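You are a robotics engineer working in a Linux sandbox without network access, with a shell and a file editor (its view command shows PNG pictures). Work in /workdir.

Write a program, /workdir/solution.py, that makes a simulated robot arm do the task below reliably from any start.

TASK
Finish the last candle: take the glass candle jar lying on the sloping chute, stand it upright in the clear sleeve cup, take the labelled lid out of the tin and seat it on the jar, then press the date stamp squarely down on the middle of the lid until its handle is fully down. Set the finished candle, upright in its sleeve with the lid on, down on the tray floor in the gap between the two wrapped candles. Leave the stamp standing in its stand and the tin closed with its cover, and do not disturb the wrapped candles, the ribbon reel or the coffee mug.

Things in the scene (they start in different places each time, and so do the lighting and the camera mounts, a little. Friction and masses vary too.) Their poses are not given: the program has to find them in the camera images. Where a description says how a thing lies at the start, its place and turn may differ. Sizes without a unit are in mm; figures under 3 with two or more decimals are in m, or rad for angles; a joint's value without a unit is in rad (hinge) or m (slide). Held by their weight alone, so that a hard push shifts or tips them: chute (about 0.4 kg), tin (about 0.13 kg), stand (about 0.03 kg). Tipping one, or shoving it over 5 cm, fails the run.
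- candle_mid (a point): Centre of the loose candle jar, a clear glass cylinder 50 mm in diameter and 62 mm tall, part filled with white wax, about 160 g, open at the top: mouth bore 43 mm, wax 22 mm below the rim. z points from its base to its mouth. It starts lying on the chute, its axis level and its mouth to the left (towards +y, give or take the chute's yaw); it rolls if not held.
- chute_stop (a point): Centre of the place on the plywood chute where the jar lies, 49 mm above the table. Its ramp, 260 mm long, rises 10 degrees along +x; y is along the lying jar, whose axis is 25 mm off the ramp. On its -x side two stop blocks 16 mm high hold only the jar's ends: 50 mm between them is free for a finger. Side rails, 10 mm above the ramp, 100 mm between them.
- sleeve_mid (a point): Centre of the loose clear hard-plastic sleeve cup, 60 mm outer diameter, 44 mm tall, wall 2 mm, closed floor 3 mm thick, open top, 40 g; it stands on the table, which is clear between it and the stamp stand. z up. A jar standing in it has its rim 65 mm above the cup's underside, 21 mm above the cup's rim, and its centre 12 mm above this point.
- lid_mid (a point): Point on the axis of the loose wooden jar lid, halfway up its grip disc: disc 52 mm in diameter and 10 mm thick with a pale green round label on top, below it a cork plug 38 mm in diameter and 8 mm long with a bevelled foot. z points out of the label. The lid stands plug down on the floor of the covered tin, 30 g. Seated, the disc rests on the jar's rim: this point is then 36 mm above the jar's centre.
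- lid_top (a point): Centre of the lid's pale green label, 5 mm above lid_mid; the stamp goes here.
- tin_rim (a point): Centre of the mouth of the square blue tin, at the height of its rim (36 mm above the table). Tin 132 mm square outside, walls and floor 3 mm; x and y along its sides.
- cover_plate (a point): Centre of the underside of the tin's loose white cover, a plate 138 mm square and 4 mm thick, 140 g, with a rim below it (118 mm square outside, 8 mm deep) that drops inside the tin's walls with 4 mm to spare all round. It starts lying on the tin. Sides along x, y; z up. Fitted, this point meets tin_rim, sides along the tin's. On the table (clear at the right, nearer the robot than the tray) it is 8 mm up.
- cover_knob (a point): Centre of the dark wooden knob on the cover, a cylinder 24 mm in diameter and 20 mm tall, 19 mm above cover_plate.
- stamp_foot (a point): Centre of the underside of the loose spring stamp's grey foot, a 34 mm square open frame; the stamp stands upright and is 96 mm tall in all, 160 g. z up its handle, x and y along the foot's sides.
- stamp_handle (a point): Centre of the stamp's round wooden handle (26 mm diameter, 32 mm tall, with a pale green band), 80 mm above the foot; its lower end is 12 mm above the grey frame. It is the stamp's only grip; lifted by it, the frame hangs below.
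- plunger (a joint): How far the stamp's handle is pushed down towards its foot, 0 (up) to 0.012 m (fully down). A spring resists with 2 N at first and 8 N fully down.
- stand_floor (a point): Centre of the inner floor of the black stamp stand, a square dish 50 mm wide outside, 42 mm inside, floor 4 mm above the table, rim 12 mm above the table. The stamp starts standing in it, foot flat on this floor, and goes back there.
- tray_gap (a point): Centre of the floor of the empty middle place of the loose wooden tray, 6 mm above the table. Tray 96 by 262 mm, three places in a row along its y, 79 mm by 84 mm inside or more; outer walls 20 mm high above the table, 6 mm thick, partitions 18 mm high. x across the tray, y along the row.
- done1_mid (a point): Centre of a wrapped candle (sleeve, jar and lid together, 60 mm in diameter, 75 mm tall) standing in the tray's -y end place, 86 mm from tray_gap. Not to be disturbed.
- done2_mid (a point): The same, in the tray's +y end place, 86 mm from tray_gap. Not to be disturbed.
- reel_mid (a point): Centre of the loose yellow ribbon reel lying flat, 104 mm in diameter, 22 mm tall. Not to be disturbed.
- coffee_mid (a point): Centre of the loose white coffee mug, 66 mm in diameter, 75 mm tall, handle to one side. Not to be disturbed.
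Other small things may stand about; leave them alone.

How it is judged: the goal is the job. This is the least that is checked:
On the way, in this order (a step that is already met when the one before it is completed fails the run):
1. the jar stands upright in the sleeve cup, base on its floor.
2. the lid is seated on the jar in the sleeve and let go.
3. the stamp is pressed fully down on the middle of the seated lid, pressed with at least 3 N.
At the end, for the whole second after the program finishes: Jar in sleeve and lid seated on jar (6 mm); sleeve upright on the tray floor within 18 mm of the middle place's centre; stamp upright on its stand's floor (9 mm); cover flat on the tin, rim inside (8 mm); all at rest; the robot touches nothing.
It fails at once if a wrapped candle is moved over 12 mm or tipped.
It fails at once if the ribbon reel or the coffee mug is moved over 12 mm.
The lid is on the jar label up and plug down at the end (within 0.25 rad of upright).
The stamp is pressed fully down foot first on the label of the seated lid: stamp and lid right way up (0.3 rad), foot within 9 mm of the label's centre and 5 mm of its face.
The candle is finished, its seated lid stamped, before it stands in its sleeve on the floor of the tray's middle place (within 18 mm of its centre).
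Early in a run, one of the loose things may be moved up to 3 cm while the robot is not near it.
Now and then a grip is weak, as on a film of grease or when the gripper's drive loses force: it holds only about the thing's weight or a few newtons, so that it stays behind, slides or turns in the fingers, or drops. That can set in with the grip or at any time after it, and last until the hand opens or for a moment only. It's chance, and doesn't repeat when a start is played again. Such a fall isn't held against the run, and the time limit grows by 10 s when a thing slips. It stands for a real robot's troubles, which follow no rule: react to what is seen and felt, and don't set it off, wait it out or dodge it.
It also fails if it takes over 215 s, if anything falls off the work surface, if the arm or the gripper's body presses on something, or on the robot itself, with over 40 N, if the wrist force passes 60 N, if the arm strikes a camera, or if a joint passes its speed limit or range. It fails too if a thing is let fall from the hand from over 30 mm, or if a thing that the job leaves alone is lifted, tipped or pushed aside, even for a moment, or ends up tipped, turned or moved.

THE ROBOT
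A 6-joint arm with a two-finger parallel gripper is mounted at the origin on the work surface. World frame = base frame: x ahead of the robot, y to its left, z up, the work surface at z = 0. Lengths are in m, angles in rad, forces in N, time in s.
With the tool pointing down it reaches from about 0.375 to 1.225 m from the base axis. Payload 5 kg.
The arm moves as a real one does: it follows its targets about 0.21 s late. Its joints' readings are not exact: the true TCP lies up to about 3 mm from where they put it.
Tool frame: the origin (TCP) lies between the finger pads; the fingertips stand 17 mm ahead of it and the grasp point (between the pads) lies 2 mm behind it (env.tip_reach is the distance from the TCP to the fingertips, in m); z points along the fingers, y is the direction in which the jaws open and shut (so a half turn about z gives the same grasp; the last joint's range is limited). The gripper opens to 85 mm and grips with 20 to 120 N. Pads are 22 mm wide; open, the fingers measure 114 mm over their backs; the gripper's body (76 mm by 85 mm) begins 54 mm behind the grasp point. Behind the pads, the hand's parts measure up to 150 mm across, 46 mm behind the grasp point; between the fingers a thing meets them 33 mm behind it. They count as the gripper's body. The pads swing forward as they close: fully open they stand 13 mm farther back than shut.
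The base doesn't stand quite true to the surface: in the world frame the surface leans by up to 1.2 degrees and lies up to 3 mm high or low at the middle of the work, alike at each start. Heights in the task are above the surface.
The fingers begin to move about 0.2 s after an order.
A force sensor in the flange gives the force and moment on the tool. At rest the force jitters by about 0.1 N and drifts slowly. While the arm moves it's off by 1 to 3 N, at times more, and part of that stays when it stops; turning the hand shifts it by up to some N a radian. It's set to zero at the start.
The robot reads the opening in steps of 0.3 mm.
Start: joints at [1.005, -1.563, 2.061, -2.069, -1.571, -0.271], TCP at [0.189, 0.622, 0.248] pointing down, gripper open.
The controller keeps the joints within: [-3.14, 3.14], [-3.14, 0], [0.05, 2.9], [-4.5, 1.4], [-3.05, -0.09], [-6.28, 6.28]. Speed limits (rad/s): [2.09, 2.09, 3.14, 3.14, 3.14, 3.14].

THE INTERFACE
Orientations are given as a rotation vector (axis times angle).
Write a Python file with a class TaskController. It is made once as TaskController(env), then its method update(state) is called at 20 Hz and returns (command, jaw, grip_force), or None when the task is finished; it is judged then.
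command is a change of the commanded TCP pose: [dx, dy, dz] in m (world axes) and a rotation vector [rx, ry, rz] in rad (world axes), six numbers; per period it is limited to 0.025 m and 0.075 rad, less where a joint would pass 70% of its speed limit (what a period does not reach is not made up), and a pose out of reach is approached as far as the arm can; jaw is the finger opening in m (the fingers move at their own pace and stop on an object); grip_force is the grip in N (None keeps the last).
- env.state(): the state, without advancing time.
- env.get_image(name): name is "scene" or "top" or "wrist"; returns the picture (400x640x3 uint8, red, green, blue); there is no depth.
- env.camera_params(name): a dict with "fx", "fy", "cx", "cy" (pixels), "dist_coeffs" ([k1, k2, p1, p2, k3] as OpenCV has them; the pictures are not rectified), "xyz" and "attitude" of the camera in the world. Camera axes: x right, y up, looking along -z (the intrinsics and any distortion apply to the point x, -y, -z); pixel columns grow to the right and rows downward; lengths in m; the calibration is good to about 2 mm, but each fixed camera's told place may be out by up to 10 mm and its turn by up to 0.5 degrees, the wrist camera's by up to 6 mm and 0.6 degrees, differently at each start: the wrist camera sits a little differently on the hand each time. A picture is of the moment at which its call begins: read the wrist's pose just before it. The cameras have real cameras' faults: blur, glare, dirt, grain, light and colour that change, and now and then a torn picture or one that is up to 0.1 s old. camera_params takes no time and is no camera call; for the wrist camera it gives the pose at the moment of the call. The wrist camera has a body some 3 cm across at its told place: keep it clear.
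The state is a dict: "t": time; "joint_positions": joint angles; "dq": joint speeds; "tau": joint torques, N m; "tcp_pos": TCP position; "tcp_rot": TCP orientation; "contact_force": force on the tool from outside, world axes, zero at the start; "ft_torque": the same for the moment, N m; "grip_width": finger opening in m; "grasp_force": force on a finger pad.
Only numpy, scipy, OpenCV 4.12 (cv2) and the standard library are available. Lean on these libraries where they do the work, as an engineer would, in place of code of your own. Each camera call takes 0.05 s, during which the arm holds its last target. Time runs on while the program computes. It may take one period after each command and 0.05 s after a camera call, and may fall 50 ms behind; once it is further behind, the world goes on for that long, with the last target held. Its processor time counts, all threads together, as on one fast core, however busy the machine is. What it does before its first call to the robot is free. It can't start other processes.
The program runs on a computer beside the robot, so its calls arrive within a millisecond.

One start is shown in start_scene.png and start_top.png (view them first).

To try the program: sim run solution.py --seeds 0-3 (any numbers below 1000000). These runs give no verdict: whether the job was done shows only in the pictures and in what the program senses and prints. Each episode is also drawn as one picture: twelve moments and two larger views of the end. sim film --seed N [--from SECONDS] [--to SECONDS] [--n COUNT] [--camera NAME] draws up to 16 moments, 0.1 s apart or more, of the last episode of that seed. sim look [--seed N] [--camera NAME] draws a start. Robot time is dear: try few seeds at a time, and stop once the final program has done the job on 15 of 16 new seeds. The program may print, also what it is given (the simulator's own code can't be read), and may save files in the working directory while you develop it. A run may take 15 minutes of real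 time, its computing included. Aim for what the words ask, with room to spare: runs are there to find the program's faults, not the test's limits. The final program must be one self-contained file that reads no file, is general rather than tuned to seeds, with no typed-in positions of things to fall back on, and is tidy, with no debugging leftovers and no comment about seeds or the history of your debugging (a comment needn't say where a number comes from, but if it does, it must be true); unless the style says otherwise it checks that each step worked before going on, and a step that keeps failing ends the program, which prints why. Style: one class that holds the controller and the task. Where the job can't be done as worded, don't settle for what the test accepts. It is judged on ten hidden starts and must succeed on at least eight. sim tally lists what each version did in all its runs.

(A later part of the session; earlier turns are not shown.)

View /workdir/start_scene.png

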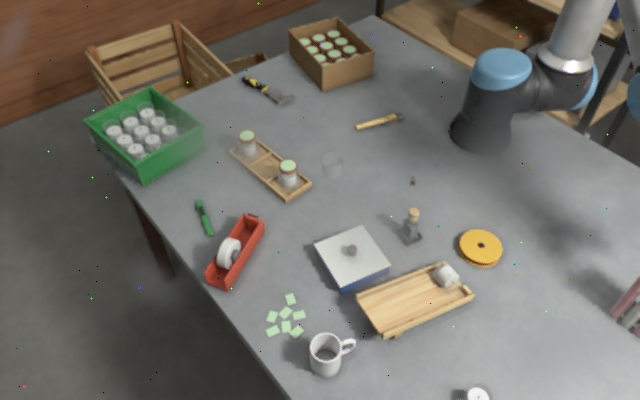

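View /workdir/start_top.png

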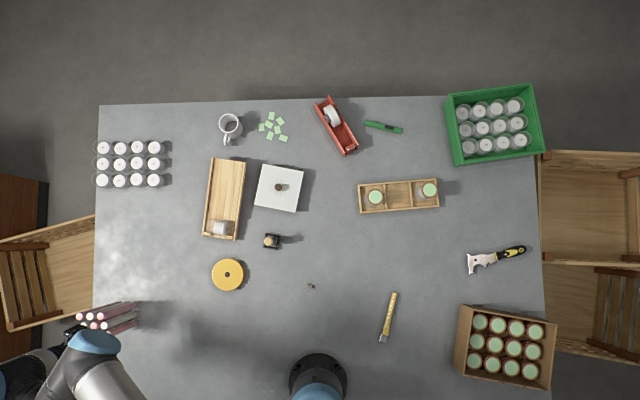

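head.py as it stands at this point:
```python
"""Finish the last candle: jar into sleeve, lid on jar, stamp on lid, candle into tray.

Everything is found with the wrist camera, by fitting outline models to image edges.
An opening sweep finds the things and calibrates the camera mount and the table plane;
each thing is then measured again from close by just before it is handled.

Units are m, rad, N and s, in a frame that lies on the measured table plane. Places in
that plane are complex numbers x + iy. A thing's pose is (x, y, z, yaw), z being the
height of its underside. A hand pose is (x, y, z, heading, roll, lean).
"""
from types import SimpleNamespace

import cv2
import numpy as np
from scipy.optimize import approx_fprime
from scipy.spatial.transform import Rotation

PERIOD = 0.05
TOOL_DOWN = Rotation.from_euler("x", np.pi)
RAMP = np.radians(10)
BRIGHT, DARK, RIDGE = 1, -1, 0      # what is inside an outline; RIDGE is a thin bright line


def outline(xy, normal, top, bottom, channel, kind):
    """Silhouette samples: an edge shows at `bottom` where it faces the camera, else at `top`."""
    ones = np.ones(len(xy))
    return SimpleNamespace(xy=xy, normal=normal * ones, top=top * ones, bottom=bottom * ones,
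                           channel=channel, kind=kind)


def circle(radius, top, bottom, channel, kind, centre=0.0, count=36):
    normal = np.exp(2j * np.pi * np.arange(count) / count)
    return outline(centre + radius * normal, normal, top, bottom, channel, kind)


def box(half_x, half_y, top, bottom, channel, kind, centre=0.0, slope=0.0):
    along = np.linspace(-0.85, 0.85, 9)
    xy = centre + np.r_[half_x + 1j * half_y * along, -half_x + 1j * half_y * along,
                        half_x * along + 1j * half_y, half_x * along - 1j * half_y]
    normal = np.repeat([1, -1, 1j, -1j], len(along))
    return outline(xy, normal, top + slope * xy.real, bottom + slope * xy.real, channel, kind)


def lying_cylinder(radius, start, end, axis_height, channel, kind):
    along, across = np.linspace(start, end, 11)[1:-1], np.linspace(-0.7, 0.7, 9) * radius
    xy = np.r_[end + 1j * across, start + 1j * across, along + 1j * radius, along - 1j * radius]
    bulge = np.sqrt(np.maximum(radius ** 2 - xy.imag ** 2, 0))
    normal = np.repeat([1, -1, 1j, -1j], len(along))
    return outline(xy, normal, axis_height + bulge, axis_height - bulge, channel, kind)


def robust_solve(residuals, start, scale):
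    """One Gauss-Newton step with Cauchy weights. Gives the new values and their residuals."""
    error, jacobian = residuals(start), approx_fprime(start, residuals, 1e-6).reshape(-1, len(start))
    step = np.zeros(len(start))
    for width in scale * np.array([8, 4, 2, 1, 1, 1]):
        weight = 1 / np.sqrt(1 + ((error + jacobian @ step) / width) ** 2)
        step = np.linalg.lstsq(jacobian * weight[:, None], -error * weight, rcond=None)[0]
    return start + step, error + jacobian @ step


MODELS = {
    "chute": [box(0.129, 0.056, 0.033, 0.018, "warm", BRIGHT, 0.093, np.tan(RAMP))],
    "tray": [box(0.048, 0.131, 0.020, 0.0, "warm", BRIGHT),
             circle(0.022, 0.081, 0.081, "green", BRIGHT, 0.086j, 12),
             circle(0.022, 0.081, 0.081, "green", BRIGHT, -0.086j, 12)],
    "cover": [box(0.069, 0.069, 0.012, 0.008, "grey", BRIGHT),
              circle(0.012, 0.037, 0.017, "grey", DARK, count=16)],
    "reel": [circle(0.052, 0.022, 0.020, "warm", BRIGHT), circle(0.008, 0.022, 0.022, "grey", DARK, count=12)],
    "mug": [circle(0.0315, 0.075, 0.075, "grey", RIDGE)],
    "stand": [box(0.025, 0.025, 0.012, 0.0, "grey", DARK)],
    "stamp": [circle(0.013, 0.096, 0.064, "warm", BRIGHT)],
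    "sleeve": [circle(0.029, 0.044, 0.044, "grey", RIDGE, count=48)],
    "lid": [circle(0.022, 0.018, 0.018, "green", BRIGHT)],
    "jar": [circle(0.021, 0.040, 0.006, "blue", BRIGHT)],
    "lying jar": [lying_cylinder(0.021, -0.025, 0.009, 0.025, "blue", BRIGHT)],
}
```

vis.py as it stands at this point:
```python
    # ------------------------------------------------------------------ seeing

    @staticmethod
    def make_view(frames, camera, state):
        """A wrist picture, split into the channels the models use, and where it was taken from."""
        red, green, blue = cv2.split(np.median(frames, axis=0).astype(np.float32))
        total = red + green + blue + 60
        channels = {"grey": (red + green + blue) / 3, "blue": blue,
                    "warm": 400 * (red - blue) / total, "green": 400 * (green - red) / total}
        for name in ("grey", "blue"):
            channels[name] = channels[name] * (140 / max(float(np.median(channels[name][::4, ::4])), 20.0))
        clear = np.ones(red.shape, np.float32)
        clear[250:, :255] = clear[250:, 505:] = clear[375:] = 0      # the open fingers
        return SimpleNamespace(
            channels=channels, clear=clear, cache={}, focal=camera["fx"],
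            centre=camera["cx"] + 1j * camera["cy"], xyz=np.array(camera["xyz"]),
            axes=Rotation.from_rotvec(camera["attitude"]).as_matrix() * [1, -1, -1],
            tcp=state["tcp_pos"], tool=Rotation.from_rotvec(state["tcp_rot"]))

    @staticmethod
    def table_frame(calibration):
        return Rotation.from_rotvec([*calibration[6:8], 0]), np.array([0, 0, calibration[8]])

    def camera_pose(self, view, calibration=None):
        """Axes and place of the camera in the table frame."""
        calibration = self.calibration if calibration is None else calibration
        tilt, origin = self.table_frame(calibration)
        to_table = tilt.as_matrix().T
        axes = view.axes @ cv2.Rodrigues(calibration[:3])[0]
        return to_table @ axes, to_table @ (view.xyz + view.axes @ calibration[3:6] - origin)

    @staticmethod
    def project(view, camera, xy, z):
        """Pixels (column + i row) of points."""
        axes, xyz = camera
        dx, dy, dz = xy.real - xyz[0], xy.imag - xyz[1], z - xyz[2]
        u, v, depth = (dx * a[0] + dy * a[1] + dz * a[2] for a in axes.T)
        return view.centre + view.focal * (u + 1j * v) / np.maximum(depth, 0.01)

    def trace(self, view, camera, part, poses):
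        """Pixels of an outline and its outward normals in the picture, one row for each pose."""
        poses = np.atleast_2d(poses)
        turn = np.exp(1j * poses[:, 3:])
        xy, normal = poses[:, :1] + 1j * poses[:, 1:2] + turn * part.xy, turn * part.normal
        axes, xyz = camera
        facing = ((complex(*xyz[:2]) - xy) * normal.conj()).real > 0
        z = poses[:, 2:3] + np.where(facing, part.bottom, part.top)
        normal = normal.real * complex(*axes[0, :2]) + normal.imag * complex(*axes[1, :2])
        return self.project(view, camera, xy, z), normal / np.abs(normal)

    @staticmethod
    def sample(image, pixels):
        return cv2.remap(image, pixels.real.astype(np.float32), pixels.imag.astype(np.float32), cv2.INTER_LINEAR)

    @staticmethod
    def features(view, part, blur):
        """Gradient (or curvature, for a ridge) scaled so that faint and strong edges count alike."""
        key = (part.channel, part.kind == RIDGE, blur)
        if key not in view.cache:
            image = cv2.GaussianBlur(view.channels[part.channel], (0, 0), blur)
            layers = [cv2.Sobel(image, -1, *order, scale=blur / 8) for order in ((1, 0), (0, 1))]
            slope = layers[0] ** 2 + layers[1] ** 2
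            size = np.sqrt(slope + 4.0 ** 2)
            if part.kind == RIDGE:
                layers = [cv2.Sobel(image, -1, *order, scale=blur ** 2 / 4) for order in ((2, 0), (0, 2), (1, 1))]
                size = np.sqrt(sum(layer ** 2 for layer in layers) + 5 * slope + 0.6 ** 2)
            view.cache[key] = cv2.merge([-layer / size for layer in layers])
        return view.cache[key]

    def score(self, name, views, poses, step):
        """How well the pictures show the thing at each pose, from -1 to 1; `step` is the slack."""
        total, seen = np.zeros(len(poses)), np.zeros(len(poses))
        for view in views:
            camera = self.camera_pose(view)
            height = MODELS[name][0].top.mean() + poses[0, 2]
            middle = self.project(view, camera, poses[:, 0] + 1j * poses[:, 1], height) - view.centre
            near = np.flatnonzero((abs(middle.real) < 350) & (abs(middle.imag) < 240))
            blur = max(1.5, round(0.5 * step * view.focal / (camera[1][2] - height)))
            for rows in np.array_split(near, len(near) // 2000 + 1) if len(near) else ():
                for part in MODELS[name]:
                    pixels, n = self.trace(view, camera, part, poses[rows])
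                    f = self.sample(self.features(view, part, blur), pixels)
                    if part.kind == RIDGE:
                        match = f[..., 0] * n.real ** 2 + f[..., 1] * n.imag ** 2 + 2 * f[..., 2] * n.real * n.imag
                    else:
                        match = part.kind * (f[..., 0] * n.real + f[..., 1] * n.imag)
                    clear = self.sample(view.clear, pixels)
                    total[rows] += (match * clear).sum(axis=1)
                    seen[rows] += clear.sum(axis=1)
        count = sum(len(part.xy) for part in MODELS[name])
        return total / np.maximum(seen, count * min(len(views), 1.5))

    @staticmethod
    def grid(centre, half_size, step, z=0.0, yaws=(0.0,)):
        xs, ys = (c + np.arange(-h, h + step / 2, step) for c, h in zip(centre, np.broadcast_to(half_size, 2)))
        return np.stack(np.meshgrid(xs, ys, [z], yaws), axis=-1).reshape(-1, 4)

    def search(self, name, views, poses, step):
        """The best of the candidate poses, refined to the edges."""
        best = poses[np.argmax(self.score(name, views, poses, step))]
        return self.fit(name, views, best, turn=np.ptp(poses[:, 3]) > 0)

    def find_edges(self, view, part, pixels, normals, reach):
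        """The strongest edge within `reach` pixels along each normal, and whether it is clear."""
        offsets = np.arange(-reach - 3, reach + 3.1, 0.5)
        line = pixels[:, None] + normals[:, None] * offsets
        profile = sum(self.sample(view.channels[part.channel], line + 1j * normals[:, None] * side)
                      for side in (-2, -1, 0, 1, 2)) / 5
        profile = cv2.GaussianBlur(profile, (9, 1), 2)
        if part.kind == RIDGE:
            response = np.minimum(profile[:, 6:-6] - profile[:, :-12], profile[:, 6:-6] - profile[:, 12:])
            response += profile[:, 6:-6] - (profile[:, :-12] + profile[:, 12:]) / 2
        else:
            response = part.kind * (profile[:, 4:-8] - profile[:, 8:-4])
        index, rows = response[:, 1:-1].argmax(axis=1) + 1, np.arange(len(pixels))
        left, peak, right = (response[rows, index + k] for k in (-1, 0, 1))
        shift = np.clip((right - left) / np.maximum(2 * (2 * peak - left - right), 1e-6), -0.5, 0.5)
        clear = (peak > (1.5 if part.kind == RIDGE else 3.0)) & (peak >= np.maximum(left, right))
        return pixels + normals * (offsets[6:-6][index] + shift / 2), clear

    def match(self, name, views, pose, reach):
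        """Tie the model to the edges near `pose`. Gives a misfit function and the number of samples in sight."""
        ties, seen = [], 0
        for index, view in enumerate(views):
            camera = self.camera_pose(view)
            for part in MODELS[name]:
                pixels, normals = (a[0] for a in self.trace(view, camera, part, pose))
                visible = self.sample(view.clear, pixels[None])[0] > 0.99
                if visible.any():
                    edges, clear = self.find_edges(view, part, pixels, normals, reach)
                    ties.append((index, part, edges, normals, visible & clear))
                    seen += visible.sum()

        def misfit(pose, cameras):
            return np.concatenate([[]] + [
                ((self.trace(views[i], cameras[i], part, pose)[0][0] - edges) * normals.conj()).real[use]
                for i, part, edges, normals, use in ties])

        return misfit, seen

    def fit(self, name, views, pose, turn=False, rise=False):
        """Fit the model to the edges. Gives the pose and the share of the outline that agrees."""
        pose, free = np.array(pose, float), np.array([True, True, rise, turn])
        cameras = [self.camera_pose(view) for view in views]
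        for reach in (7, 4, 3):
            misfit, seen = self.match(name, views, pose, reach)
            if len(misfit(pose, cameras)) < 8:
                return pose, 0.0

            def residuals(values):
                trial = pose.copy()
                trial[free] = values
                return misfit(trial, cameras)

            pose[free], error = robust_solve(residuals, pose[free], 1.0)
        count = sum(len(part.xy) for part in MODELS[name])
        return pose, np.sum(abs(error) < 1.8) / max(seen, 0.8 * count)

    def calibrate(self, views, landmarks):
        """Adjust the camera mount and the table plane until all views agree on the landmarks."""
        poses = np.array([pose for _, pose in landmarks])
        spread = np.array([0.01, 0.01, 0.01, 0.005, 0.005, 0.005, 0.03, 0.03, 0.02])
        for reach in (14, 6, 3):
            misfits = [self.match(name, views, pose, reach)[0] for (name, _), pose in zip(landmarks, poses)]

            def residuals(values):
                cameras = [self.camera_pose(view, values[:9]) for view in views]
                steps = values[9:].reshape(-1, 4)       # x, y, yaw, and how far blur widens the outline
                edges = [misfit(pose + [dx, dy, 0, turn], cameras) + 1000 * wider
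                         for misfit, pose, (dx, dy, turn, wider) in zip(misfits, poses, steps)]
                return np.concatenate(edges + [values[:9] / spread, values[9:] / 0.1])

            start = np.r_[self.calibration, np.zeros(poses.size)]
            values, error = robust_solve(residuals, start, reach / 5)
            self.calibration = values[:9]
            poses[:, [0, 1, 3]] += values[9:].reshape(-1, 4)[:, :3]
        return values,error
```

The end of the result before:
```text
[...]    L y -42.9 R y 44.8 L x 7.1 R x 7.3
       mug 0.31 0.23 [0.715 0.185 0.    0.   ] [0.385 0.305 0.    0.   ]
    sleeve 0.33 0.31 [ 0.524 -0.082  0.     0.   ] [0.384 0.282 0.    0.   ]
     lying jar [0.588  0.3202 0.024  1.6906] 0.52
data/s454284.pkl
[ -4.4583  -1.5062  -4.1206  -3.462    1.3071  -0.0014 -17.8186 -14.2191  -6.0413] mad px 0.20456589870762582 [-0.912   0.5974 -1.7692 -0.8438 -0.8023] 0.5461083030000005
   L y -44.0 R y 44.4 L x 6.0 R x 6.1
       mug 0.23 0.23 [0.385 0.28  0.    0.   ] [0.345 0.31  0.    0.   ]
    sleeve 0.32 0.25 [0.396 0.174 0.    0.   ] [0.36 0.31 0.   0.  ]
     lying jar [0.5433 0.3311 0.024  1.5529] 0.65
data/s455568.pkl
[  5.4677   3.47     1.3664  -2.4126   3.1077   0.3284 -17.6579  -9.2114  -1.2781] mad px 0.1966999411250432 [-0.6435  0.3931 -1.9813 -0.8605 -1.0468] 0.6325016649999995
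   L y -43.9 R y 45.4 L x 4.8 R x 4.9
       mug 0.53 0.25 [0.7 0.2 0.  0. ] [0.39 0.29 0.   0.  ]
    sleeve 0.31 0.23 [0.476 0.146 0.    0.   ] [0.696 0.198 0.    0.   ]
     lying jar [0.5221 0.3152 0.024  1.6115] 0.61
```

```bash
cd /workdir; cat > solution.py <<'E'
"""Finish the last candle: jar into sleeve, lid on jar, stamp on lid, candle into tray.

Everything is found with the wrist camera, by fitting outline models to image edges.
An opening sweep finds the things and calibrates the camera mount and the table plane;
each thing is then measured again from close by just before it is handled.

Units are m, rad, N and s, in a frame that lies on the measured table plane. Places in
that plane are complex numbers x + iy. A thing's pose is (x, y, z, yaw), z being the
height of its underside. A hand pose is (x, y, z, heading, roll, lean).
"""
from types import SimpleNamespace

import cv2
import numpy as np
from scipy.optimize import approx_fprime
from scipy.spatial.transform import Rotation

PERIOD = 0.05
TRIES = 4
OPEN = 0.085
TOOL_DOWN = Rotation.from_euler("x", np.pi)
QUARTER = np.pi / 2
RAMP = np.radians(10)
BRIGHT, DARK, RIDGE = 1, -1, 0      # what is inside an outline; RIDGE is a thin bright line

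# The part of the table that is searched (centre, half sizes) and the hand poses that cover it.
WORK_AREA = ((0.56, 0.0), (0.26, 0.46))
SWEEP = [(0.52, 0.33, 0.34, QUARTER), (0.55, 0.10, 0.38, QUARTER), (0.52, -0.12, 0.36, QUARTER),
         (0.50, -0.33, 0.38, QUARTER), (0.62, -0.20, 0.36, 0.0), (0.60, 0.03, 0.30, -0.5),
         (0.50, 0.18, 0.30, 0.0)]

# The open fingertips as the camera sees them, in the tool frame.
FINGER_FRONT, FINGER_SIDE, FINGER_TIP = 0.0065, 0.0435, 0.004


def place(pose):
    return complex(pose[0], pose[1])


def pose_at(xy, *rest):
    return np.array([xy.real, xy.imag, *rest], float)


def wrap(angle, period=2 * np.pi):
    return (angle + period / 2) % period - period / 2


def require(condition, complaint):
    if not condition:
        raise RuntimeError(complaint)


def outline(xy, normal, top, bottom, channel, kind):
    """Silhouette samples: an edge shows at `bottom` where it faces the camera, else at `top`."""
    ones = np.ones(len(xy))
    return SimpleNamespace(xy=xy, normal=normal * ones, top=top * ones, bottom=bottom * ones,
                           channel=channel, kind=kind)


def circle(radius, top, bottom, channel, kind, centre=0.0, count=36):
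    normal = np.exp(2j * np.pi * np.arange(count) / count)
    return outline(centre + radius * normal, normal, top, bottom, channel, kind)


def box(half_x, half_y, top, bottom, channel, kind, centre=0.0, slope=0.0):
    along = np.linspace(-0.85, 0.85, 9)
    xy = centre + np.r_[half_x + 1j * half_y * along, -half_x + 1j * half_y * along,
                        half_x * along + 1j * half_y, half_x * along - 1j * half_y]
    normal = np.repeat([1, -1, 1j, -1j], len(along))
    return outline(xy, normal, top + slope * xy.real, bottom + slope * xy.real, channel, kind)


def lying_cylinder(radius, start, end, axis_height, channel, kind):
    along, across = np.linspace(start, end, 11)[1:-1], np.linspace(-0.7, 0.7, 9) * radius
    xy = np.r_[end + 1j * across, start + 1j * across, along + 1j * radius, along - 1j * radius]
    bulge = np.sqrt(np.maximum(radius ** 2 - xy.imag ** 2, 0))
    normal = np.repeat([1, -1, 1j, -1j], len(along))
    return outline(xy, normal, axis_height + bulge, axis_height - bulge, channel, kind)


def robust_solve(residuals, start, scale):
    """One Gauss-Newton step with Cauchy weights. Gives the new values and their residuals."""
    error, jacobian = residuals(start), approx_fprime(start, residuals, 1e-6).reshape(-1, len(start))
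    step = np.zeros(len(start))
    for width in scale * np.array([8, 4, 2, 1, 1, 1]):
        weight = 1 / np.sqrt(1 + ((error + jacobian @ step) / width) ** 2)
        step = np.linalg.lstsq(jacobian * weight[:, None], -error * weight, rcond=None)[0]
    return start + step, error + jacobian @ step


# What each thing looks like. The jar is seen by its wax, the lid by its label, the stamp by its handle.
MODELS = {
    "chute": [box(0.129, 0.056, 0.033, 0.018, "warm", BRIGHT, 0.093, np.tan(RAMP))],
    "tray": [box(0.048, 0.131, 0.020, 0.0, "warm", BRIGHT),
             circle(0.022, 0.081, 0.081, "green", BRIGHT, 0.086j, 12),
             circle(0.022, 0.081, 0.081, "green", BRIGHT, -0.086j, 12)],
    "cover": [box(0.069, 0.069, 0.012, 0.008, "grey", BRIGHT),
              circle(0.012, 0.037, 0.017, "grey", DARK, count=16)],
    "tin": [box(0.066, 0.066, 0.036, 0.0, "warm", DARK)],
    "reel": [circle(0.052, 0.022, 0.020, "warm", BRIGHT), circle(0.008, 0.022, 0.022, "grey", DARK, count=12)],
    "mug": [circle(0.0315, 0.075, 0.075, "grey", RIDGE)],
    "stand": [box(0.025, 0.025, 0.012, 0.0, "grey", DARK)],
    "stamp": [circle(0.013, 0.096, 0.064, "warm", BRIGHT)],
    "sleeve": [circle(0.029, 0.044, 0.044, "grey", RIDGE, count=48)],
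    "lid": [circle(0.022, 0.018, 0.018, "green", BRIGHT)],
    "jar": [circle(0.021, 0.040, 0.006, "blue", BRIGHT)],
    "lying jar": [lying_cylinder(0.021, -0.025, 0.009, 0.025, "blue", BRIGHT)],
}

# The room each thing takes, as rounded boxes: (centre, half x, half y, rounding, height).
SOLIDS = {
    "chute": [(0.0, 0.040, 0.057, 0, 0.042), (0.085, 0.045, 0.057, 0, 0.058), (0.177, 0.047, 0.062, 0, 0.075)],
    "tray": [(0, 0.048, 0.131, 0, 0.020), (0.086j, 0, 0, 0.033, 0.081), (-0.086j, 0, 0, 0.033, 0.081)],
    "cover": [(0, 0.069, 0.069, 0, 0.012), (0, 0, 0, 0.012, 0.037)],
    "tin": [(0.0645, 0.0015, 0.066, 0, 0.036), (-0.0645, 0.0015, 0.066, 0, 0.036),
            (0.0645j, 0.066, 0.0015, 0, 0.036), (-0.0645j, 0.066, 0.0015, 0, 0.036)],
    "reel": [(0, 0, 0, 0.052, 0.022)],
    "mug": [(0, 0, 0, 0.068, 0.075)],
    "stand": [(0, 0.025, 0.025, 0, 0.012)],
    "stamp": [(0, 0, 0, 0.024, 0.052), (0, 0, 0, 0.014, 0.096)],
    "sleeve": [(0, 0, 0, 0.030, 0.044)],
    "lid": [(0, 0, 0, 0.026, 0.018)],
    "jar": [(0, 0, 0, 0.025, 0.062)],
    "lying jar": [(0, 0.031, 0.025, 0, 0.050)],
}

# How each thing is gripped: height of the TCP above its underside, width, jaw opening, force.
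GRIPS = {name: SimpleNamespace(height=h, width=w, opening=o, force=f) for name, (h, w, o, f) in {
    "lying jar": (0.029, 0.050, 0.072, 35),
    "jar": (0.059, 0.050, 0.068, 25),
    "cover": (0.033, 0.024, 0.050, 35),
    "lid": (0.0225, 0.052, 0.064, 20),
    "stamp": (0.088, 0.026, 0.050, 50),
    "sleeve": (0.0455, 0.060, 0.080, 40),
}.items()}


class TaskController:
    """The task is a generator: each `yield` lets one control period pass."""

    def __init__(self, env):
        self.env = env
        self.state = env.state()
        self.sent = (self.state["tcp_pos"], Rotation.from_rotvec(self.state["tcp_rot"]))
        self.hand = np.r_[self.sent[0], (self.sent[1] * TOOL_DOWN).as_euler("ZXY")]
        self.jaw, self.grip_force = OPEN, 40
        self.calibration = np.zeros(9)      # camera turn (3) and shift (3), table tilt (2) and height
        self.things = {}                    # name -> pose
        self.clutter = None
        self.held = None
        self.script = self.run()

    def update(self, state):
        self.state = state
        try:
            next(self.script)
        except StopIteration:
            return None
        except RuntimeError as why:
            print(f"Stopped: {why}")
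            return None
        position, rotation = self.world_pose()
        command = np.r_[position - self.sent[0], (rotation * self.sent[1].inv()).as_rotvec()]
        self.sent = (position, rotation)
        return command, self.jaw, self.grip_force

    # ------------------------------------------------------------------ the task

    def run(self):
        yield from self.move(self.hand + [0, 0, 0.08, 0, 0, 0])
        for step in (self.survey, self.put_jar_in_sleeve, self.open_tin, self.seat_lid, self.stamp_lid,
                     self.return_stamp, self.close_tin, self.put_candle_in_tray):
            yield from self.attempt(step)
        print(f"Finished after {self.state['t']:.0f} s.")

    def attempt(self, step):
        title = step.__name__.replace("_", " ")
        for _ in range(TRIES):
            try:
                return (yield from step())
            except RuntimeError as why:
                print(f"{self.state['t']:.0f} s, {title}: {why}")
                yield from self.recover()
        raise RuntimeError(f"'{title}' failed {TRIES} times")

    def survey(self):
        views = []
        for pose in SWEEP:
            yield from self.move([*pose, 0, 0])
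            views.append((yield from self.photograph()))
        self.things = things = {}
        slight, square = np.arange(-0.5, 0.51, 0.1), np.arange(-0.75, 0.76, 0.15)
        for name, step, z, yaws in (("chute", 0.016, 0, slight), ("tray", 0.016, 0, slight),
                                    ("cover", 0.016, 0.028, square), ("reel", 0.010, 0, [0]),
                                    ("stamp", 0.008, 0.004, [0])):
            things[name] = self.search(name, views, self.grid(*WORK_AREA, step, z, yaws), step)[0]
        row = 0.086j * np.exp(1j * things["tray"][3])
        self.calibrate(views, [(name, things[name]) for name in ("cover", "reel", "stamp")]
                       + [("lid", pose_at(place(things["tray"]) + end, 0.063, 0)) for end in (row, -row)])
        for name, pose in things.items():
            things[name], agreement = self.fit(name, views, pose, turn=name in ("chute", "tray", "cover"))
            require(agreement > 0.25, f"cannot find the {name}")
        things["tin"] = things["cover"] * [1, 1, 0, 1]
        things["stand"] = self.search("stand", views, self.grid(things["stamp"], 0.006, 0.003, 0, square), 0.003)[0]
        things["lying jar"] = things["chute"] + [0, 0, 0.024, QUARTER]
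        self.clutter = self.map_clutter(views)
        for name in ("sleeve", "mug"):
            pose, agreement = self.search_open_table(name, views)
            if agreement > 0.45:
                things[name] = pose
        require("sleeve" in things, "cannot find the sleeve")

    def put_jar_in_sleeve(self):
        if "lying jar" in self.things:
            yield from self.stand_jar_up()
        heading = self.best_heading(("jar", self.things["jar"]), ("jar", self.things["sleeve"]))
        sleeve = yield from self.locate("sleeve", heading)
        jar = yield from self.locate("jar", heading)
        if abs(place(jar) - place(sleeve)) > 0.006:
            yield from self.pick("jar", heading)
            yield from self.put(sleeve + [0, 0, 0.003, 0], heading, mouth=0.041)
            jar = yield from self.locate("jar", heading)
            require(abs(place(jar) - place(sleeve)) < 0.006, "the jar is not in the sleeve")

    def stand_jar_up(self):
        """Grip the lying jar at 45 degrees, swing the hand through 90, and stand the jar on the table."""
        grip, chute = GRIPS["lying jar"], self.things["chute"]
        view = yield from self.view_of(chute + [0.02, 0, 0.045, 0], chute[3] + QUARTER, 0.27)
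        chute, _ = self.search("chute", [view], self.grid(chute, 0.036, 0.006, 0, chute[3] + np.arange(-0.12, 0.13, 0.04)), 0.006)
        self.things["chute"] = chute
        heading = chute[3] + QUARTER
        jar, agreement = self.search("lying jar", [view], self.grid(chute, 0.024, 0.003, 0.024, [heading]), 0.003)
        require(agreement > 0.4, "cannot see the jar on the chute")
        self.things["lying jar"] = jar
        grasp = pose_at(place(jar) + 0.012 * np.exp(1j * heading), jar[2] + grip.height, heading, -RAMP, QUARTER / 2)
        yield from self.grasp("lying jar", grasp)
        self.held.hang, self.held.footprint = 0.050, 0.036 * np.exp(1j * np.arange(6))
        target = self.standing_place(0.031 + 0.012)
        yield from self.carry(target + [0, 0, 0.015, 0, 0, 0])
        self.things["jar"] = pose_at(place(target) + 0.004 * np.exp(1j * target[3]), 0, 0)
        yield from self.lower(target[2])
        yield from self.release()

    def open_tin(self):
        cover = yield from self.locate("cover", self.hand[3], 0.32, turn=True)
        self.things["tin"] = cover * [1, 1, 0, 1]
        heading = self.hand[3]
        target = self.parking_place("cover")
        yield from self.pick("cover", heading)
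        yield from self.put(target, heading)

    def seat_lid(self):
        heading = self.hand[3]
        tin = yield from self.locate("tin", heading, 0.30, turn=True)
        self.things["lid"] = tin + [0, 0, 0.003, 0]
        lid = yield from self.locate("lid", heading, 0.30 + 0.015)
        jar = self.things["jar"]
        seat = jar + [0, 0, 0.054, 0]
        heading = self.best_heading(("lid", lid), ("lid", seat))
        yield from self.locate("lid", heading)
        yield from self.pick("lid", heading)
        yield from self.put(seat, heading, mouth=0.008)
        lid = yield from self.locate("lid", heading)
        require(abs(place(lid) - place(jar)) < 0.005, "the lid is not on the jar")

    def stamp_lid(self):
        label = self.things["lid"] + [0, 0, 0.018, 0]
        heading = self.best_heading(("stamp", self.things["stamp"]), ("stamp", label))
        stamp = yield from self.locate("stamp", heading)
        yield from self.locate("stand", heading, None, turn=True)
        yield from self.pick("stamp", heading)
        target = yield from self.hover(label, heading)
        yield from self.press(target[2])

    def return_stamp(self):
        stand = self.things["stand"]
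        yield from self.put(stand + [0, 0, 0.004, 0], self.hand[3], mouth=0.008)
        stamp = yield from self.locate("stamp", self.hand[3])
        require(abs(place(stamp) - place(stand)) < 0.006, "the stamp is not in its stand")

    def close_tin(self):
        heading = self.hand[3]
        tin = yield from self.locate("tin", heading, 0.30, turn=True)
        cover = yield from self.locate("cover", heading, 0.30, turn=True)
        yield from self.pick("cover", heading)
        yield from self.put(tin + [0, 0, 0.028, 0], heading + wrap(tin[3] - cover[3], QUARTER), mouth=0.008)
        self.things["cover"][3] = tin[3]
        cover = yield from self.locate("cover", heading, 0.30, turn=True)
        require(abs(place(cover) - place(tin)) < 0.007, "the cover is not on the tin")

    def put_candle_in_tray(self):
        across = self.things["tray"][3] + QUARTER
        tray = yield from self.locate("tray", 0.0, 0.36, turn=True)
        heading = self.best_heading(("sleeve", self.things["sleeve"]))
        yield from self.locate("lid", heading)
        for name in ("jar", "lid"):
            del self.things[name]
        yield from self.pick("sleeve", heading)
        yield from self.put(tray + [0, 0, 0.006, 0], tray[3] + QUARTER, mouth=0.014)
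        self.things["lid"] = tray + [0, 0, 0.063, 0]
        lid = yield from self.locate("lid", self.hand[3])
        require(abs(place(lid) - place(tray)) < 0.012, "the candle is not in the gap")

    def recover(self):
        raise RuntimeError("no recovery")
        yield

    # ------------------------------------------------------------------ handling

    def pick(self, name, heading):
        pose = self.things[name]
        yield from self.grasp(name, pose_at(place(pose), pose[2] + GRIPS[name].height, heading, 0, 0))

    def grasp(self, name, grasp):
        grip = GRIPS[name]
        self.jaw, self.grip_force = grip.opening, grip.force
        yield from self.travel(np.r_[grasp[:2], self.safe_height(), grasp[3:]])
        yield from self.settle(0.002)
        yield from self.move(grasp, speed=0.15, guard=10)
        yield from self.settle(0.0005, guard=10)
        yield from self.set_jaw(0.0)
        width = self.state["grip_width"]
        require(abs(width - grip.width) < 0.004, f"the fingers closed to {width * 1000:.0f} mm on the {name}")
        pose = self.things.pop(name)
        _, half_x, half_y, rounding, _ = SOLIDS[name][0]
        square = (np.linspace(-1, 1, 5)[:, None] * half_x + 1j * np.linspace(-1, 1, 5) * half_y).ravel()
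        footprint = square * np.exp(1j * (pose[3] - grasp[3])) if half_x else rounding * np.exp(1j * np.arange(6))
        self.held = SimpleNamespace(name=name, width=width, hang=grip.height, footprint=footprint,
                                    turn=pose[3] - grasp[3], origin=pose)
        yield from self.photograph()

    def hover(self, pose, heading, mouth=0.0):
        """Bring the held thing to just above `pose`. Gives the hand pose that would set it there."""
        target = pose_at(place(pose), pose[2] + self.held.hang, heading, 0, 0)
        yield from self.carry(target + [0, 0, mouth + 0.015, 0, 0, 0])
        yield from self.photograph()
        return target

    def put(self, pose, heading, mouth=0.0):
        """Set the held thing down at `pose`, which lies `mouth` deep in an opening."""
        target = yield from self.hover(pose, heading, mouth)
        self.things[self.held.name] = np.r_[pose[:3], heading + self.held.turn]
        if mouth:
            yield from self.move(target + [0, 0, mouth + 0.002, 0, 0, 0], speed=0.05, guard=6)
            yield from self.settle(0.0005)
            blocked = yield from self.creep(target[2] + mouth - 0.002, 3.0)
            require(not blocked, f"the {self.held.name} met the rim")
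        yield from self.lower(target[2])
        yield from self.release()

    def lower(self, height):
        """Go down until the held thing stands, which is expected with the TCP at `height`."""
        if self.hand[2] > height + 0.004:
            yield from self.move(np.r_[self.hand[:2], height + 0.002, self.hand[3:]], speed=0.04, guard=6)
            yield from self.settle(0.0005)
        yield from self.creep(height - 0.004, 2.5)

    def press(self, height):
        """Push the stamp's handle down to its stop; the foot is expected to land at TCP `height`."""
        yield from self.move(np.r_[self.hand[:2], height + 0.003, self.hand[3:]], speed=0.05, guard=6)
        yield from self.settle(0.0005)
        stopped = yield from self.creep(height - 0.016, 14.0, relax=0.0)
        yield from self.wait(0.4)
        require(stopped and abs(self.tcp()[2] - (height - 0.012)) < 0.003, "the handle did not reach its stop")

    def release(self):
        opening = GRIPS[self.held.name].opening
        self.held = None
        yield from self.set_jaw(opening)
        yield from self.rise()

    # ------------------------------------------------------------------ moving

    def world_pose(self):
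        tilt, origin = self.table_frame(self.calibration)
        return origin + tilt.apply(self.hand[:3]), tilt * Rotation.from_euler("ZXY", self.hand[3:]) * TOOL_DOWN

    def tcp(self):
        tilt, origin = self.table_frame(self.calibration)
        return tilt.inv().apply(self.state["tcp_pos"] - origin)

    def tick(self, guard=None, rest_force=None):
        """Let a period pass, watching the grip and, if there is a guard, the wrist force."""
        yield
        if self.held and self.state["grip_width"] < self.held.width - 0.004:
            self.halt()
            raise RuntimeError(f"the {self.held.name} slipped out of the fingers")
        if guard and np.linalg.norm(self.state["contact_force"] - rest_force) > guard:
            self.halt(0.003)
            raise RuntimeError("unexpected contact")

    def halt(self, lift=0.0):
        self.hand = np.r_[self.tcp() + [0, 0, lift], self.hand[3:]]

    def wait(self, seconds):
        for _ in range(round(seconds / PERIOD)):
            yield from self.tick()

    def move(self, target, speed=0.45, guard=None):
        """A smooth straight move; `speed` is the peak."""
        start, change = self.hand, np.asarray(target, float) - self.hand
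        distance, angle = np.linalg.norm(change[:3]), np.linalg.norm(change[3:])
        duration = max(1.5 * distance / speed, 1.5 * angle / 1.35, np.sqrt(6 * distance / 1.5))
        steps, rest_force = int(np.ceil(duration / PERIOD)), self.state["contact_force"]
        for share in np.linspace(0, 1, steps + 1)[1:]:
            self.hand = start + change * share ** 2 * (3 - 2 * share)
            yield from self.tick(guard, rest_force)

    def settle(self, tolerance=0.0002, guard=None):
        """Wait for the arm to catch up, making up for any motion the speed limits cut off."""
        rest_force = self.state["contact_force"]
        for waited in range(1, 61):
            position, rotation = self.world_pose()
            actual = Rotation.from_rotvec(self.state["tcp_rot"])
            lag = np.linalg.norm(self.state["tcp_pos"] - position) + 0.2 * (rotation * actual.inv()).magnitude()
            if lag < tolerance:
                return
            if waited % 20 == 0:
                self.sent = (self.state["tcp_pos"], actual)
            yield from self.tick(guard, rest_force)
        raise RuntimeError("the arm does not reach its target")

    def creep(self, floor, limit, relax=0.0001):
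        """Sink slowly to `floor`. Stops, and gives True, if the upward force grows by `limit`."""
        forces = []
        for _ in range(3):
            yield from self.tick()
            forces.append(self.state["contact_force"][2])
        while self.tcp()[2] > floor + 0.0002:
            self.hand = np.r_[self.hand[:2], max(self.hand[2] - 0.0035 * PERIOD, floor - 0.001), self.hand[3:]]
            yield from self.tick()
            if self.state["contact_force"][2] - np.mean(forces) > limit:
                self.hand[2] = self.tcp()[2] + relax
                return True
        self.hand[2] = floor
        return False

    def set_jaw(self, opening):
        self.jaw = opening
        widths = []
        while len(widths) < 8 or (np.ptp(widths[-4:]) > 0.0004 and len(widths) < 50):
            yield from self.tick()
            widths.append(self.state["grip_width"])

    def safe_height(self):
        """A TCP height at which the empty hand clears everything."""
        tops = [pose[2] + solid[4] for name, pose in self.things.items() for solid in SOLIDS[name]]
        return max(tops + [0.1]) + 0.035

    def rise(self):
        if self.hand[2] < self.safe_height() - 0.001:
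            yield from self.move(np.r_[self.hand[:2], self.safe_height(), self.hand[3:]])

    def travel(self, target):
        yield from self.rise()
        yield from self.move(target)

    def carry(self, target):
        """Take the held thing to `target`, no higher than it needs to clear what is on the way."""
        path = np.linspace(self.hand, target, 25)
        path[:, 2] = max(target[2], self.held.hang + 0.015)
        while self.clearance(path, self.held.width, self.held).min() < 0.014:
            path[:, 2] += 0.005
        yield from self.move(path[0], speed=0.2)
        yield from self.wait(0.1)
        yield from self.move(path[-1], speed=0.3)
        if path[-1, 2] > target[2]:
            yield from self.settle(0.003)
            yield from self.move(target, speed=0.2)
        yield from self.settle(0.0005)

    # ------------------------------------------------------------------ choosing places

    def gap(self, xy, z, ignore=()):
        """Distance from points to the nearest known thing."""
        nearest = np.full(np.shape(xy), 1.0)
        for name, pose in self.things.items():
            if name not in ignore:
                local = (xy - place(pose)) * np.exp(-1j * pose[3])
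                for centre, half_x, half_y, rounding, height in SOLIDS[name]:
                    dx, dy = abs((local - centre).real) - half_x, abs((local - centre).imag) - half_y
                    beside = np.hypot(dx.clip(0), dy.clip(0)) + np.maximum(dx, dy).clip(None, 0) - rounding
                    nearest = np.minimum(nearest, np.maximum(beside, z - pose[2] - height))
        return nearest

    def clearance(self, hands, opening, load=None, ignore=()):
        """Room around the hand, and its load, at each of the hand poses."""
        half = opening / 2
        rings = ((0.011, half + 0.015, 0.014), (0.013, half + 0.017, -0.015), (0.019, half + 0.033, -0.045),
                 (0.038, 0.043, -0.056), (0.038, 0.043, -0.100), (0.050, 0.050, -0.170))
        points = [(sx * x, sy * y, z) for x, y, z in rings for sx in (-1, 1) for sy in (-1, 0, 1)]
        points += [(x, y, -0.107) for x in (0.050, 0.092) for y in (-0.040, 0.004)]      # the camera
        rotations = (Rotation.from_euler("ZXY", hands[:, 3:]) * TOOL_DOWN).as_matrix()
        x, y, z = np.einsum("mij,nj->imn", rotations, points) + hands.T[:3, :, None]
        room = self.gap(x + 1j * y, z, ignore).min(axis=1)
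        if load:
            xy = hands[:, :1] + 1j * hands[:, 1:2] + load.footprint * np.exp(1j * hands[:, 3:4])
            room = np.minimum(room, self.gap(xy, hands[:, 2:3] - load.hang, ignore).min(axis=1))
        return room

    def best_heading(self, *grips):
        """The heading, near the present one, that leaves the open hand room at all the (name, pose) grips."""
        headings = np.radians(np.arange(-60, 150, 7.5))
        room = np.full(len(headings), 0.015)
        for name, pose in grips:
            hands = np.array([[*pose[:2], pose[2] + GRIPS[name].height, heading, 0, 0] for heading in headings])
            room = np.minimum(room, self.clearance(hands, GRIPS[name].opening, ignore=(name, "jar", "lid", "sleeve")))
        return headings[np.argmax(room - 0.002 * abs(headings - self.hand[3]))]

    def free_room(self, xy):
        """Distance from places on the table to anything seen on it in the sweep."""
        return self.sample(self.clutter.distance, (xy - self.clutter.corner) / self.clutter.cell)

    def table_places(self, step):
        poses = self.grid(*WORK_AREA, step)
        xy = poses[:, 0] + 1j * poses[:, 1]
        return xy[(abs(xy) > 0.41) & (xy.real < 0.7)]

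    def standing_place(self, height):
        """A leaning hand pose that stands the jar on free table near the sleeve."""
        xy, sleeve = self.table_places(0.015), place(self.things["sleeve"])
        room = np.minimum(self.gap(xy, 0.0), self.free_room(xy[None])[0] + 0.015)
        xy = xy[np.argsort(abs(xy - sleeve) - 5 * room.clip(None, 0.075))[:60]]
        hands = np.array([pose_at(spot, height, np.angle(spot) + turn, 0, -QUARTER / 2)
                          for spot in xy for turn in np.radians(np.arange(75, 200, 15))])
        xy = hands[:, 0] + 1j * hands[:, 1]
        room = np.minimum(self.clearance(hands, GRIPS["lying jar"].opening), self.gap(xy, 0.0) - 0.045)
        cost = abs(xy - sleeve) + 0.05 * abs(hands[:, 3] - self.hand[3]) - 20 * room.clip(None, 0.025)
        return hands[np.argmin(cost)]

    def parking_place(self, name):
        """A pose on free table for a thing, as near as may be to where it is."""
        pose, xy = self.things[name], self.table_places(0.01)
        along = np.linspace(-0.069, 0.069, 7)
        points = xy[:, None] + (along[:, None] + 1j * along).ravel() * np.exp(1j * pose[3])
        room = np.minimum(self.gap(points, 0.0) - 0.01, self.free_room(points)).min(axis=1)
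        return pose_at(xy[np.argmin(abs(xy - place(pose)) - 30 * room.clip(None, 0.025))], 0, pose[3])

    # ------------------------------------------------------------------ looking

    def photograph(self):
        yield from self.settle()
        camera, state = self.env.camera_params("wrist"), self.env.state()
        frames = [self.env.get_image("wrist") for _ in range(3)]
        self.view = self.make_view(frames, camera, state)
        yield from self.tick()
        return self.view

    def view_of(self, point, heading, distance):
        """A picture from `distance` above the point, which shows clear of the fingers."""
        self.jaw = OPEN
        height = max(point[2] + distance - 0.127, self.safe_height())
        back = 0.071 - 0.17 * (height + 0.127 - point[2])
        yield from self.travel(pose_at(place(point) - back * np.exp(1j * heading), height, heading, 0, 0))
        return (yield from self.photograph())

    def locate(self, name, heading, distance=0.22, turn=False):
        """Measure a thing from close by, within 4 cm of where it is believed to be."""
        pose = self.things[name]
        view = self.view if distance is None else (
            yield from self.view_of(pose + [0, 0, MODELS[name][0].top.mean(), 0], heading, distance))
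        step = 0.002 if MODELS[name][0].kind == RIDGE else 0.004
        yaws = pose[3] + np.arange(-0.18, 0.19, 0.06) if turn else [pose[3]]
        pose, agreement = self.search(name, [view], self.grid(pose, 0.04, step, pose[2], yaws), step)
        require(agreement > 0.4, f"cannot see the {name}")
        self.things[name] = pose
        return pose

    def search_open_table(self, name, views):
        """Look for a faint ring wherever no known thing stands."""
        poses = self.grid(*WORK_AREA, 0.004)
        poses = poses[self.gap(poses[:, 0] + 1j * poses[:, 1], 0.0, ignore=(name,)) > 0.025]
        poses = poses[abs(poses[:, 0] + 1j * poses[:, 1] - place(self.things["tin"])) > 0.066]
        scores, found = self.score(name, views, poses, 0.003), []
        for _ in range(4):
            best = poses[scores.argmax()]
            found.append(self.fit(name, views, best))
            scores[np.hypot(*(poses[:, :2] - best[:2]).T) < 0.02] = -1
        return max(found, key=lambda candidate: candidate[1])

    def map_clutter(self, views):
        """How far each place on the table is from any sharp edge, or from the limit of what was seen."""
        cell, corner = 0.003, 0.2 - 0.6j
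        xy = corner + cell * (np.arange(240) + 1j * np.arange(400)[:, None])
        edge = np.full(xy.shape, np.inf)
        for view in views:
            strength = sum(cv2.morphologyEx(cv2.blur(view.channels[name], (3, 3)), cv2.MORPH_GRADIENT, np.ones((7, 7)))
                           for name in ("grey", "warm"))
            pixels = self.project(view, self.camera_pose(view), xy, 0.004)
            edge = np.minimum(edge, np.where(self.sample(view.clear, pixels) > 0.99, self.sample(strength, pixels), np.inf))
        distance = cell * cv2.distanceTransform((edge < 45).astype(np.uint8), cv2.DIST_L2, 3)
        return SimpleNamespace(distance=distance, cell=cell, corner=corner)

E
python3 - <<'E'
v=open('/workdir/vis.py').read()
v=v.replace("------------------------------------------------------------------ seeing","------------------------------------------------------------------ measuring")
v=v.replace("        return values,error\n","        return values, error\n")
v=v.replace("        for reach in (14, 6, 3):","        fingers = self.match_fingers(views)\n        for reach in (14, 6, 3):").replace("edges + [values[:9] / spread,","edges + [fingers(values), values[:9] / spread,")
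v=v.replace("    def calibrate(self",'''    def match_fingers(self, views):
        """Find the open fingertips in the pictures. Gives their misfit as a function of the calibration."""
        view = SimpleNamespace(**vars(views[0]))
        view.channels, view.cache = {"grey": np.median([v.channels["grey"] for v in views], axis=0)}, {}
        to_tool = view.tool.inv().as_matrix()

        def camera(calibration):
            return (to_tool @ view.axes @ cv2.Rodrigues(calibration[:3])[0],
                    to_tool @ (view.xyz + view.axes @ calibration[3:6] - view.tcp))

        shifts = (np.arange(-30, 31)[:, None] + 1j * np.arange(-30, 31)).reshape(-1, 1)
        ties = []
        for side in (1j, -1j):
            xy = np.r_[np.linspace(-0.005, 0.003, 12) + side * FINGER_SIDE,
                       FINGER_FRONT + side * (FINGER_SIDE + np.linspace(0.001, 0.006, 12))]
            part = outline(xy, np.repeat([-side, 1], 12), FINGER_TIP, FINGER_TIP, "grey", DARK)
            pixels, normals = (a[0] for a in self.trace(view, camera(np.zeros(6)), part, np.zeros(4)))
            slope = self.sample(self.features(view, part, 1.5), pixels + shifts)
            best = shifts[(slope[..., 0] * normals.real + slope[..., 1] * normals.imag).sum(axis=1).argmin()]
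            edges, clear = self.find_edges(view, part, pixels + best, normals, 3)
            ties.append((xy[clear], edges[clear], normals[clear]))
        xy, edges, normals = (np.concatenate(column) for column in zip(*ties))
        require(len(xy) > 24, "cannot see the fingertips")
        return lambda calibration: ((self.project(view, camera(calibration), xy, FINGER_TIP) - edges) * normals.conj()).real

    def calibrate(self''')
open('/workdir/solution.py','a').write(v)
E
cat > devtail.py <<'E'


import pickle, time
np.set_printoptions(precision=1, suppress=True, linewidth=200)
_Base = TaskController
class TaskController(_Base):
    def __init__(s, env):
        s.id = '%d' % (env.camera_params('top')['xyz'][0] * 1e6); print('id', s.id)
        s.log = []; s.shots = []; s.fits = []
        super().__init__(env)
    def say(s, *a):
        print('%.1f' % s.state['t'], *a)
    def update(s, st):
        s.log.append((st, s.hand.copy(), s.tcp(), s.jaw, s.held.name if s.held else None))
        try:
            r = super().update(st)
        except Exception:
            s.dump(); raise
        if r is None or (len(s.log) % 400 == 0 and s.held): s.dump()
        return r
    def dump(s):
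        pickle.dump((s.shots, s.log, s.fits, s.calibration, s.clutter), open('/workdir/runs/%s.pkl' % s.id, 'wb'))
    def make_view(s, frames, camera, state):
        v = _Base.make_view(frames, camera, state); v.n = len(s.shots)
        s.shots.append((cv2.max(cv2.min(frames[0], frames[1]), cv2.min(cv2.max(frames[0], frames[1]), frames[2])), camera, state)); return v
    def fit(s, name, views, pose, *a, **k):
        p, q = super().fit(name, views, pose, *a, **k)
        s.fits.append((name, [v.n for v in views], p.copy(), q))
        if len(views) == 1 or name in ('sleeve', 'mug'): s.say('fit', name, 'v%d' % views[0].n, p * 1000, '%.2f' % q, ('d', (p - s.things[name]) * 1000) if name in s.things else '')
        return p, q
    def calibrate(s, *a):
        r = super().calibrate(*a); s.say('calib', s.calibration * 1000); return r
    def creep(s, floor, limit, *a, **k):
        r = yield from super().creep(floor, limit, *a, **k)
        if r or limit != 3.0: s.say('creep', s.held and s.held.name, r, 'above floor %.1f' % ((s.tcp()[2] - floor) * 1000))
        return r
    def set_jaw(s, o):
        yield from super().set_jaw(o)
        if o == 0: s.say('grip %.1f' % (s.state['grip_width'] * 1000), '%.0f N' % s.state['grasp_force'], s.hand * 1000)
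E
cat > go.sh <<'E'
#!/bin/bash
cd /workdir; mkdir -p runs; cat solution.py devtail.py $2 > dev.py; sim run dev.py --seeds $1
E
chmod +x go.sh; ./go.sh 0
```

```text
seed 0: ran (39.73 s, 1.48 s of it while the program computed)
  peaks (forces smoothed over 0.04 s; joint_speed as a share of its limit): {'wrist_N': 17.07, 'joint_speed': 0.69}
  printed:
    id 440752
    13.9 calib [  4.6   9.1   3.3  -3.5  -0.3   0.2 -14.1  -1.1   0.4]
    13.9 fit sleeve v0 [429.   51.1   0.    0. ] 0.68 
    13.9 fit sleeve v0 [754.  -32.6   0.    0. ] 0.32 
    13.9 fit sleeve v0 [ 417.7 -393.5    0.     0. ] 0.27 
    13.9 fit sleeve v0 [ 732.2 -343.2    0.     0. ] 0.19 
    13.9 fit mug v0 [676.7 166.6   0.    0. ] 0.86 
    13.9 fit mug v0 [403.7 193.8   0.    0. ] 0.16 
    13.9 fit mug v0 [744.3 -15.2   0.    0. ] 0.26 
    13.9 fit mug v0 [727.8 -70.3   0.    0. ] 0.28 
    17.7 fit chute v7 [ 490.5  306.1    0.  -252.3] 0.76 ('d', array([ 0.7,  0.5,  0. , -4.3]))
    17.7 fit lying jar v7 [ 488.4  309.3   24.  1318.5] 0.67 ('d', array([-1.4,  3.7,  0. , -4.3]))
    20.7 grip 48.8 36 N [ 491.4  320.9   53.  1318.5 -174.5  785.4]
    28.7 creep lying jar False above floor 0.1
    31.6 fit sleeve v9 [427.1  50.1   0.    0. ] 0.60 ('d', array([-2., -1.,  0.,  0.]))
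    33.0 fit jar v10 [407.  -62.8   0.    0. ] 0.75 ('d', array([0.4, 3.5, 0. , 0. ]))
    35.4 grip 48.2 25 N [ 407.   -62.8   59.  1178.1    0.     0. ]
    38 s, put jar in sleeve: the arm does not reach its target
    Stopped: no recovery
seed 0 drawn, picture: /workdir/pics/film_9_0.png
1 run
```

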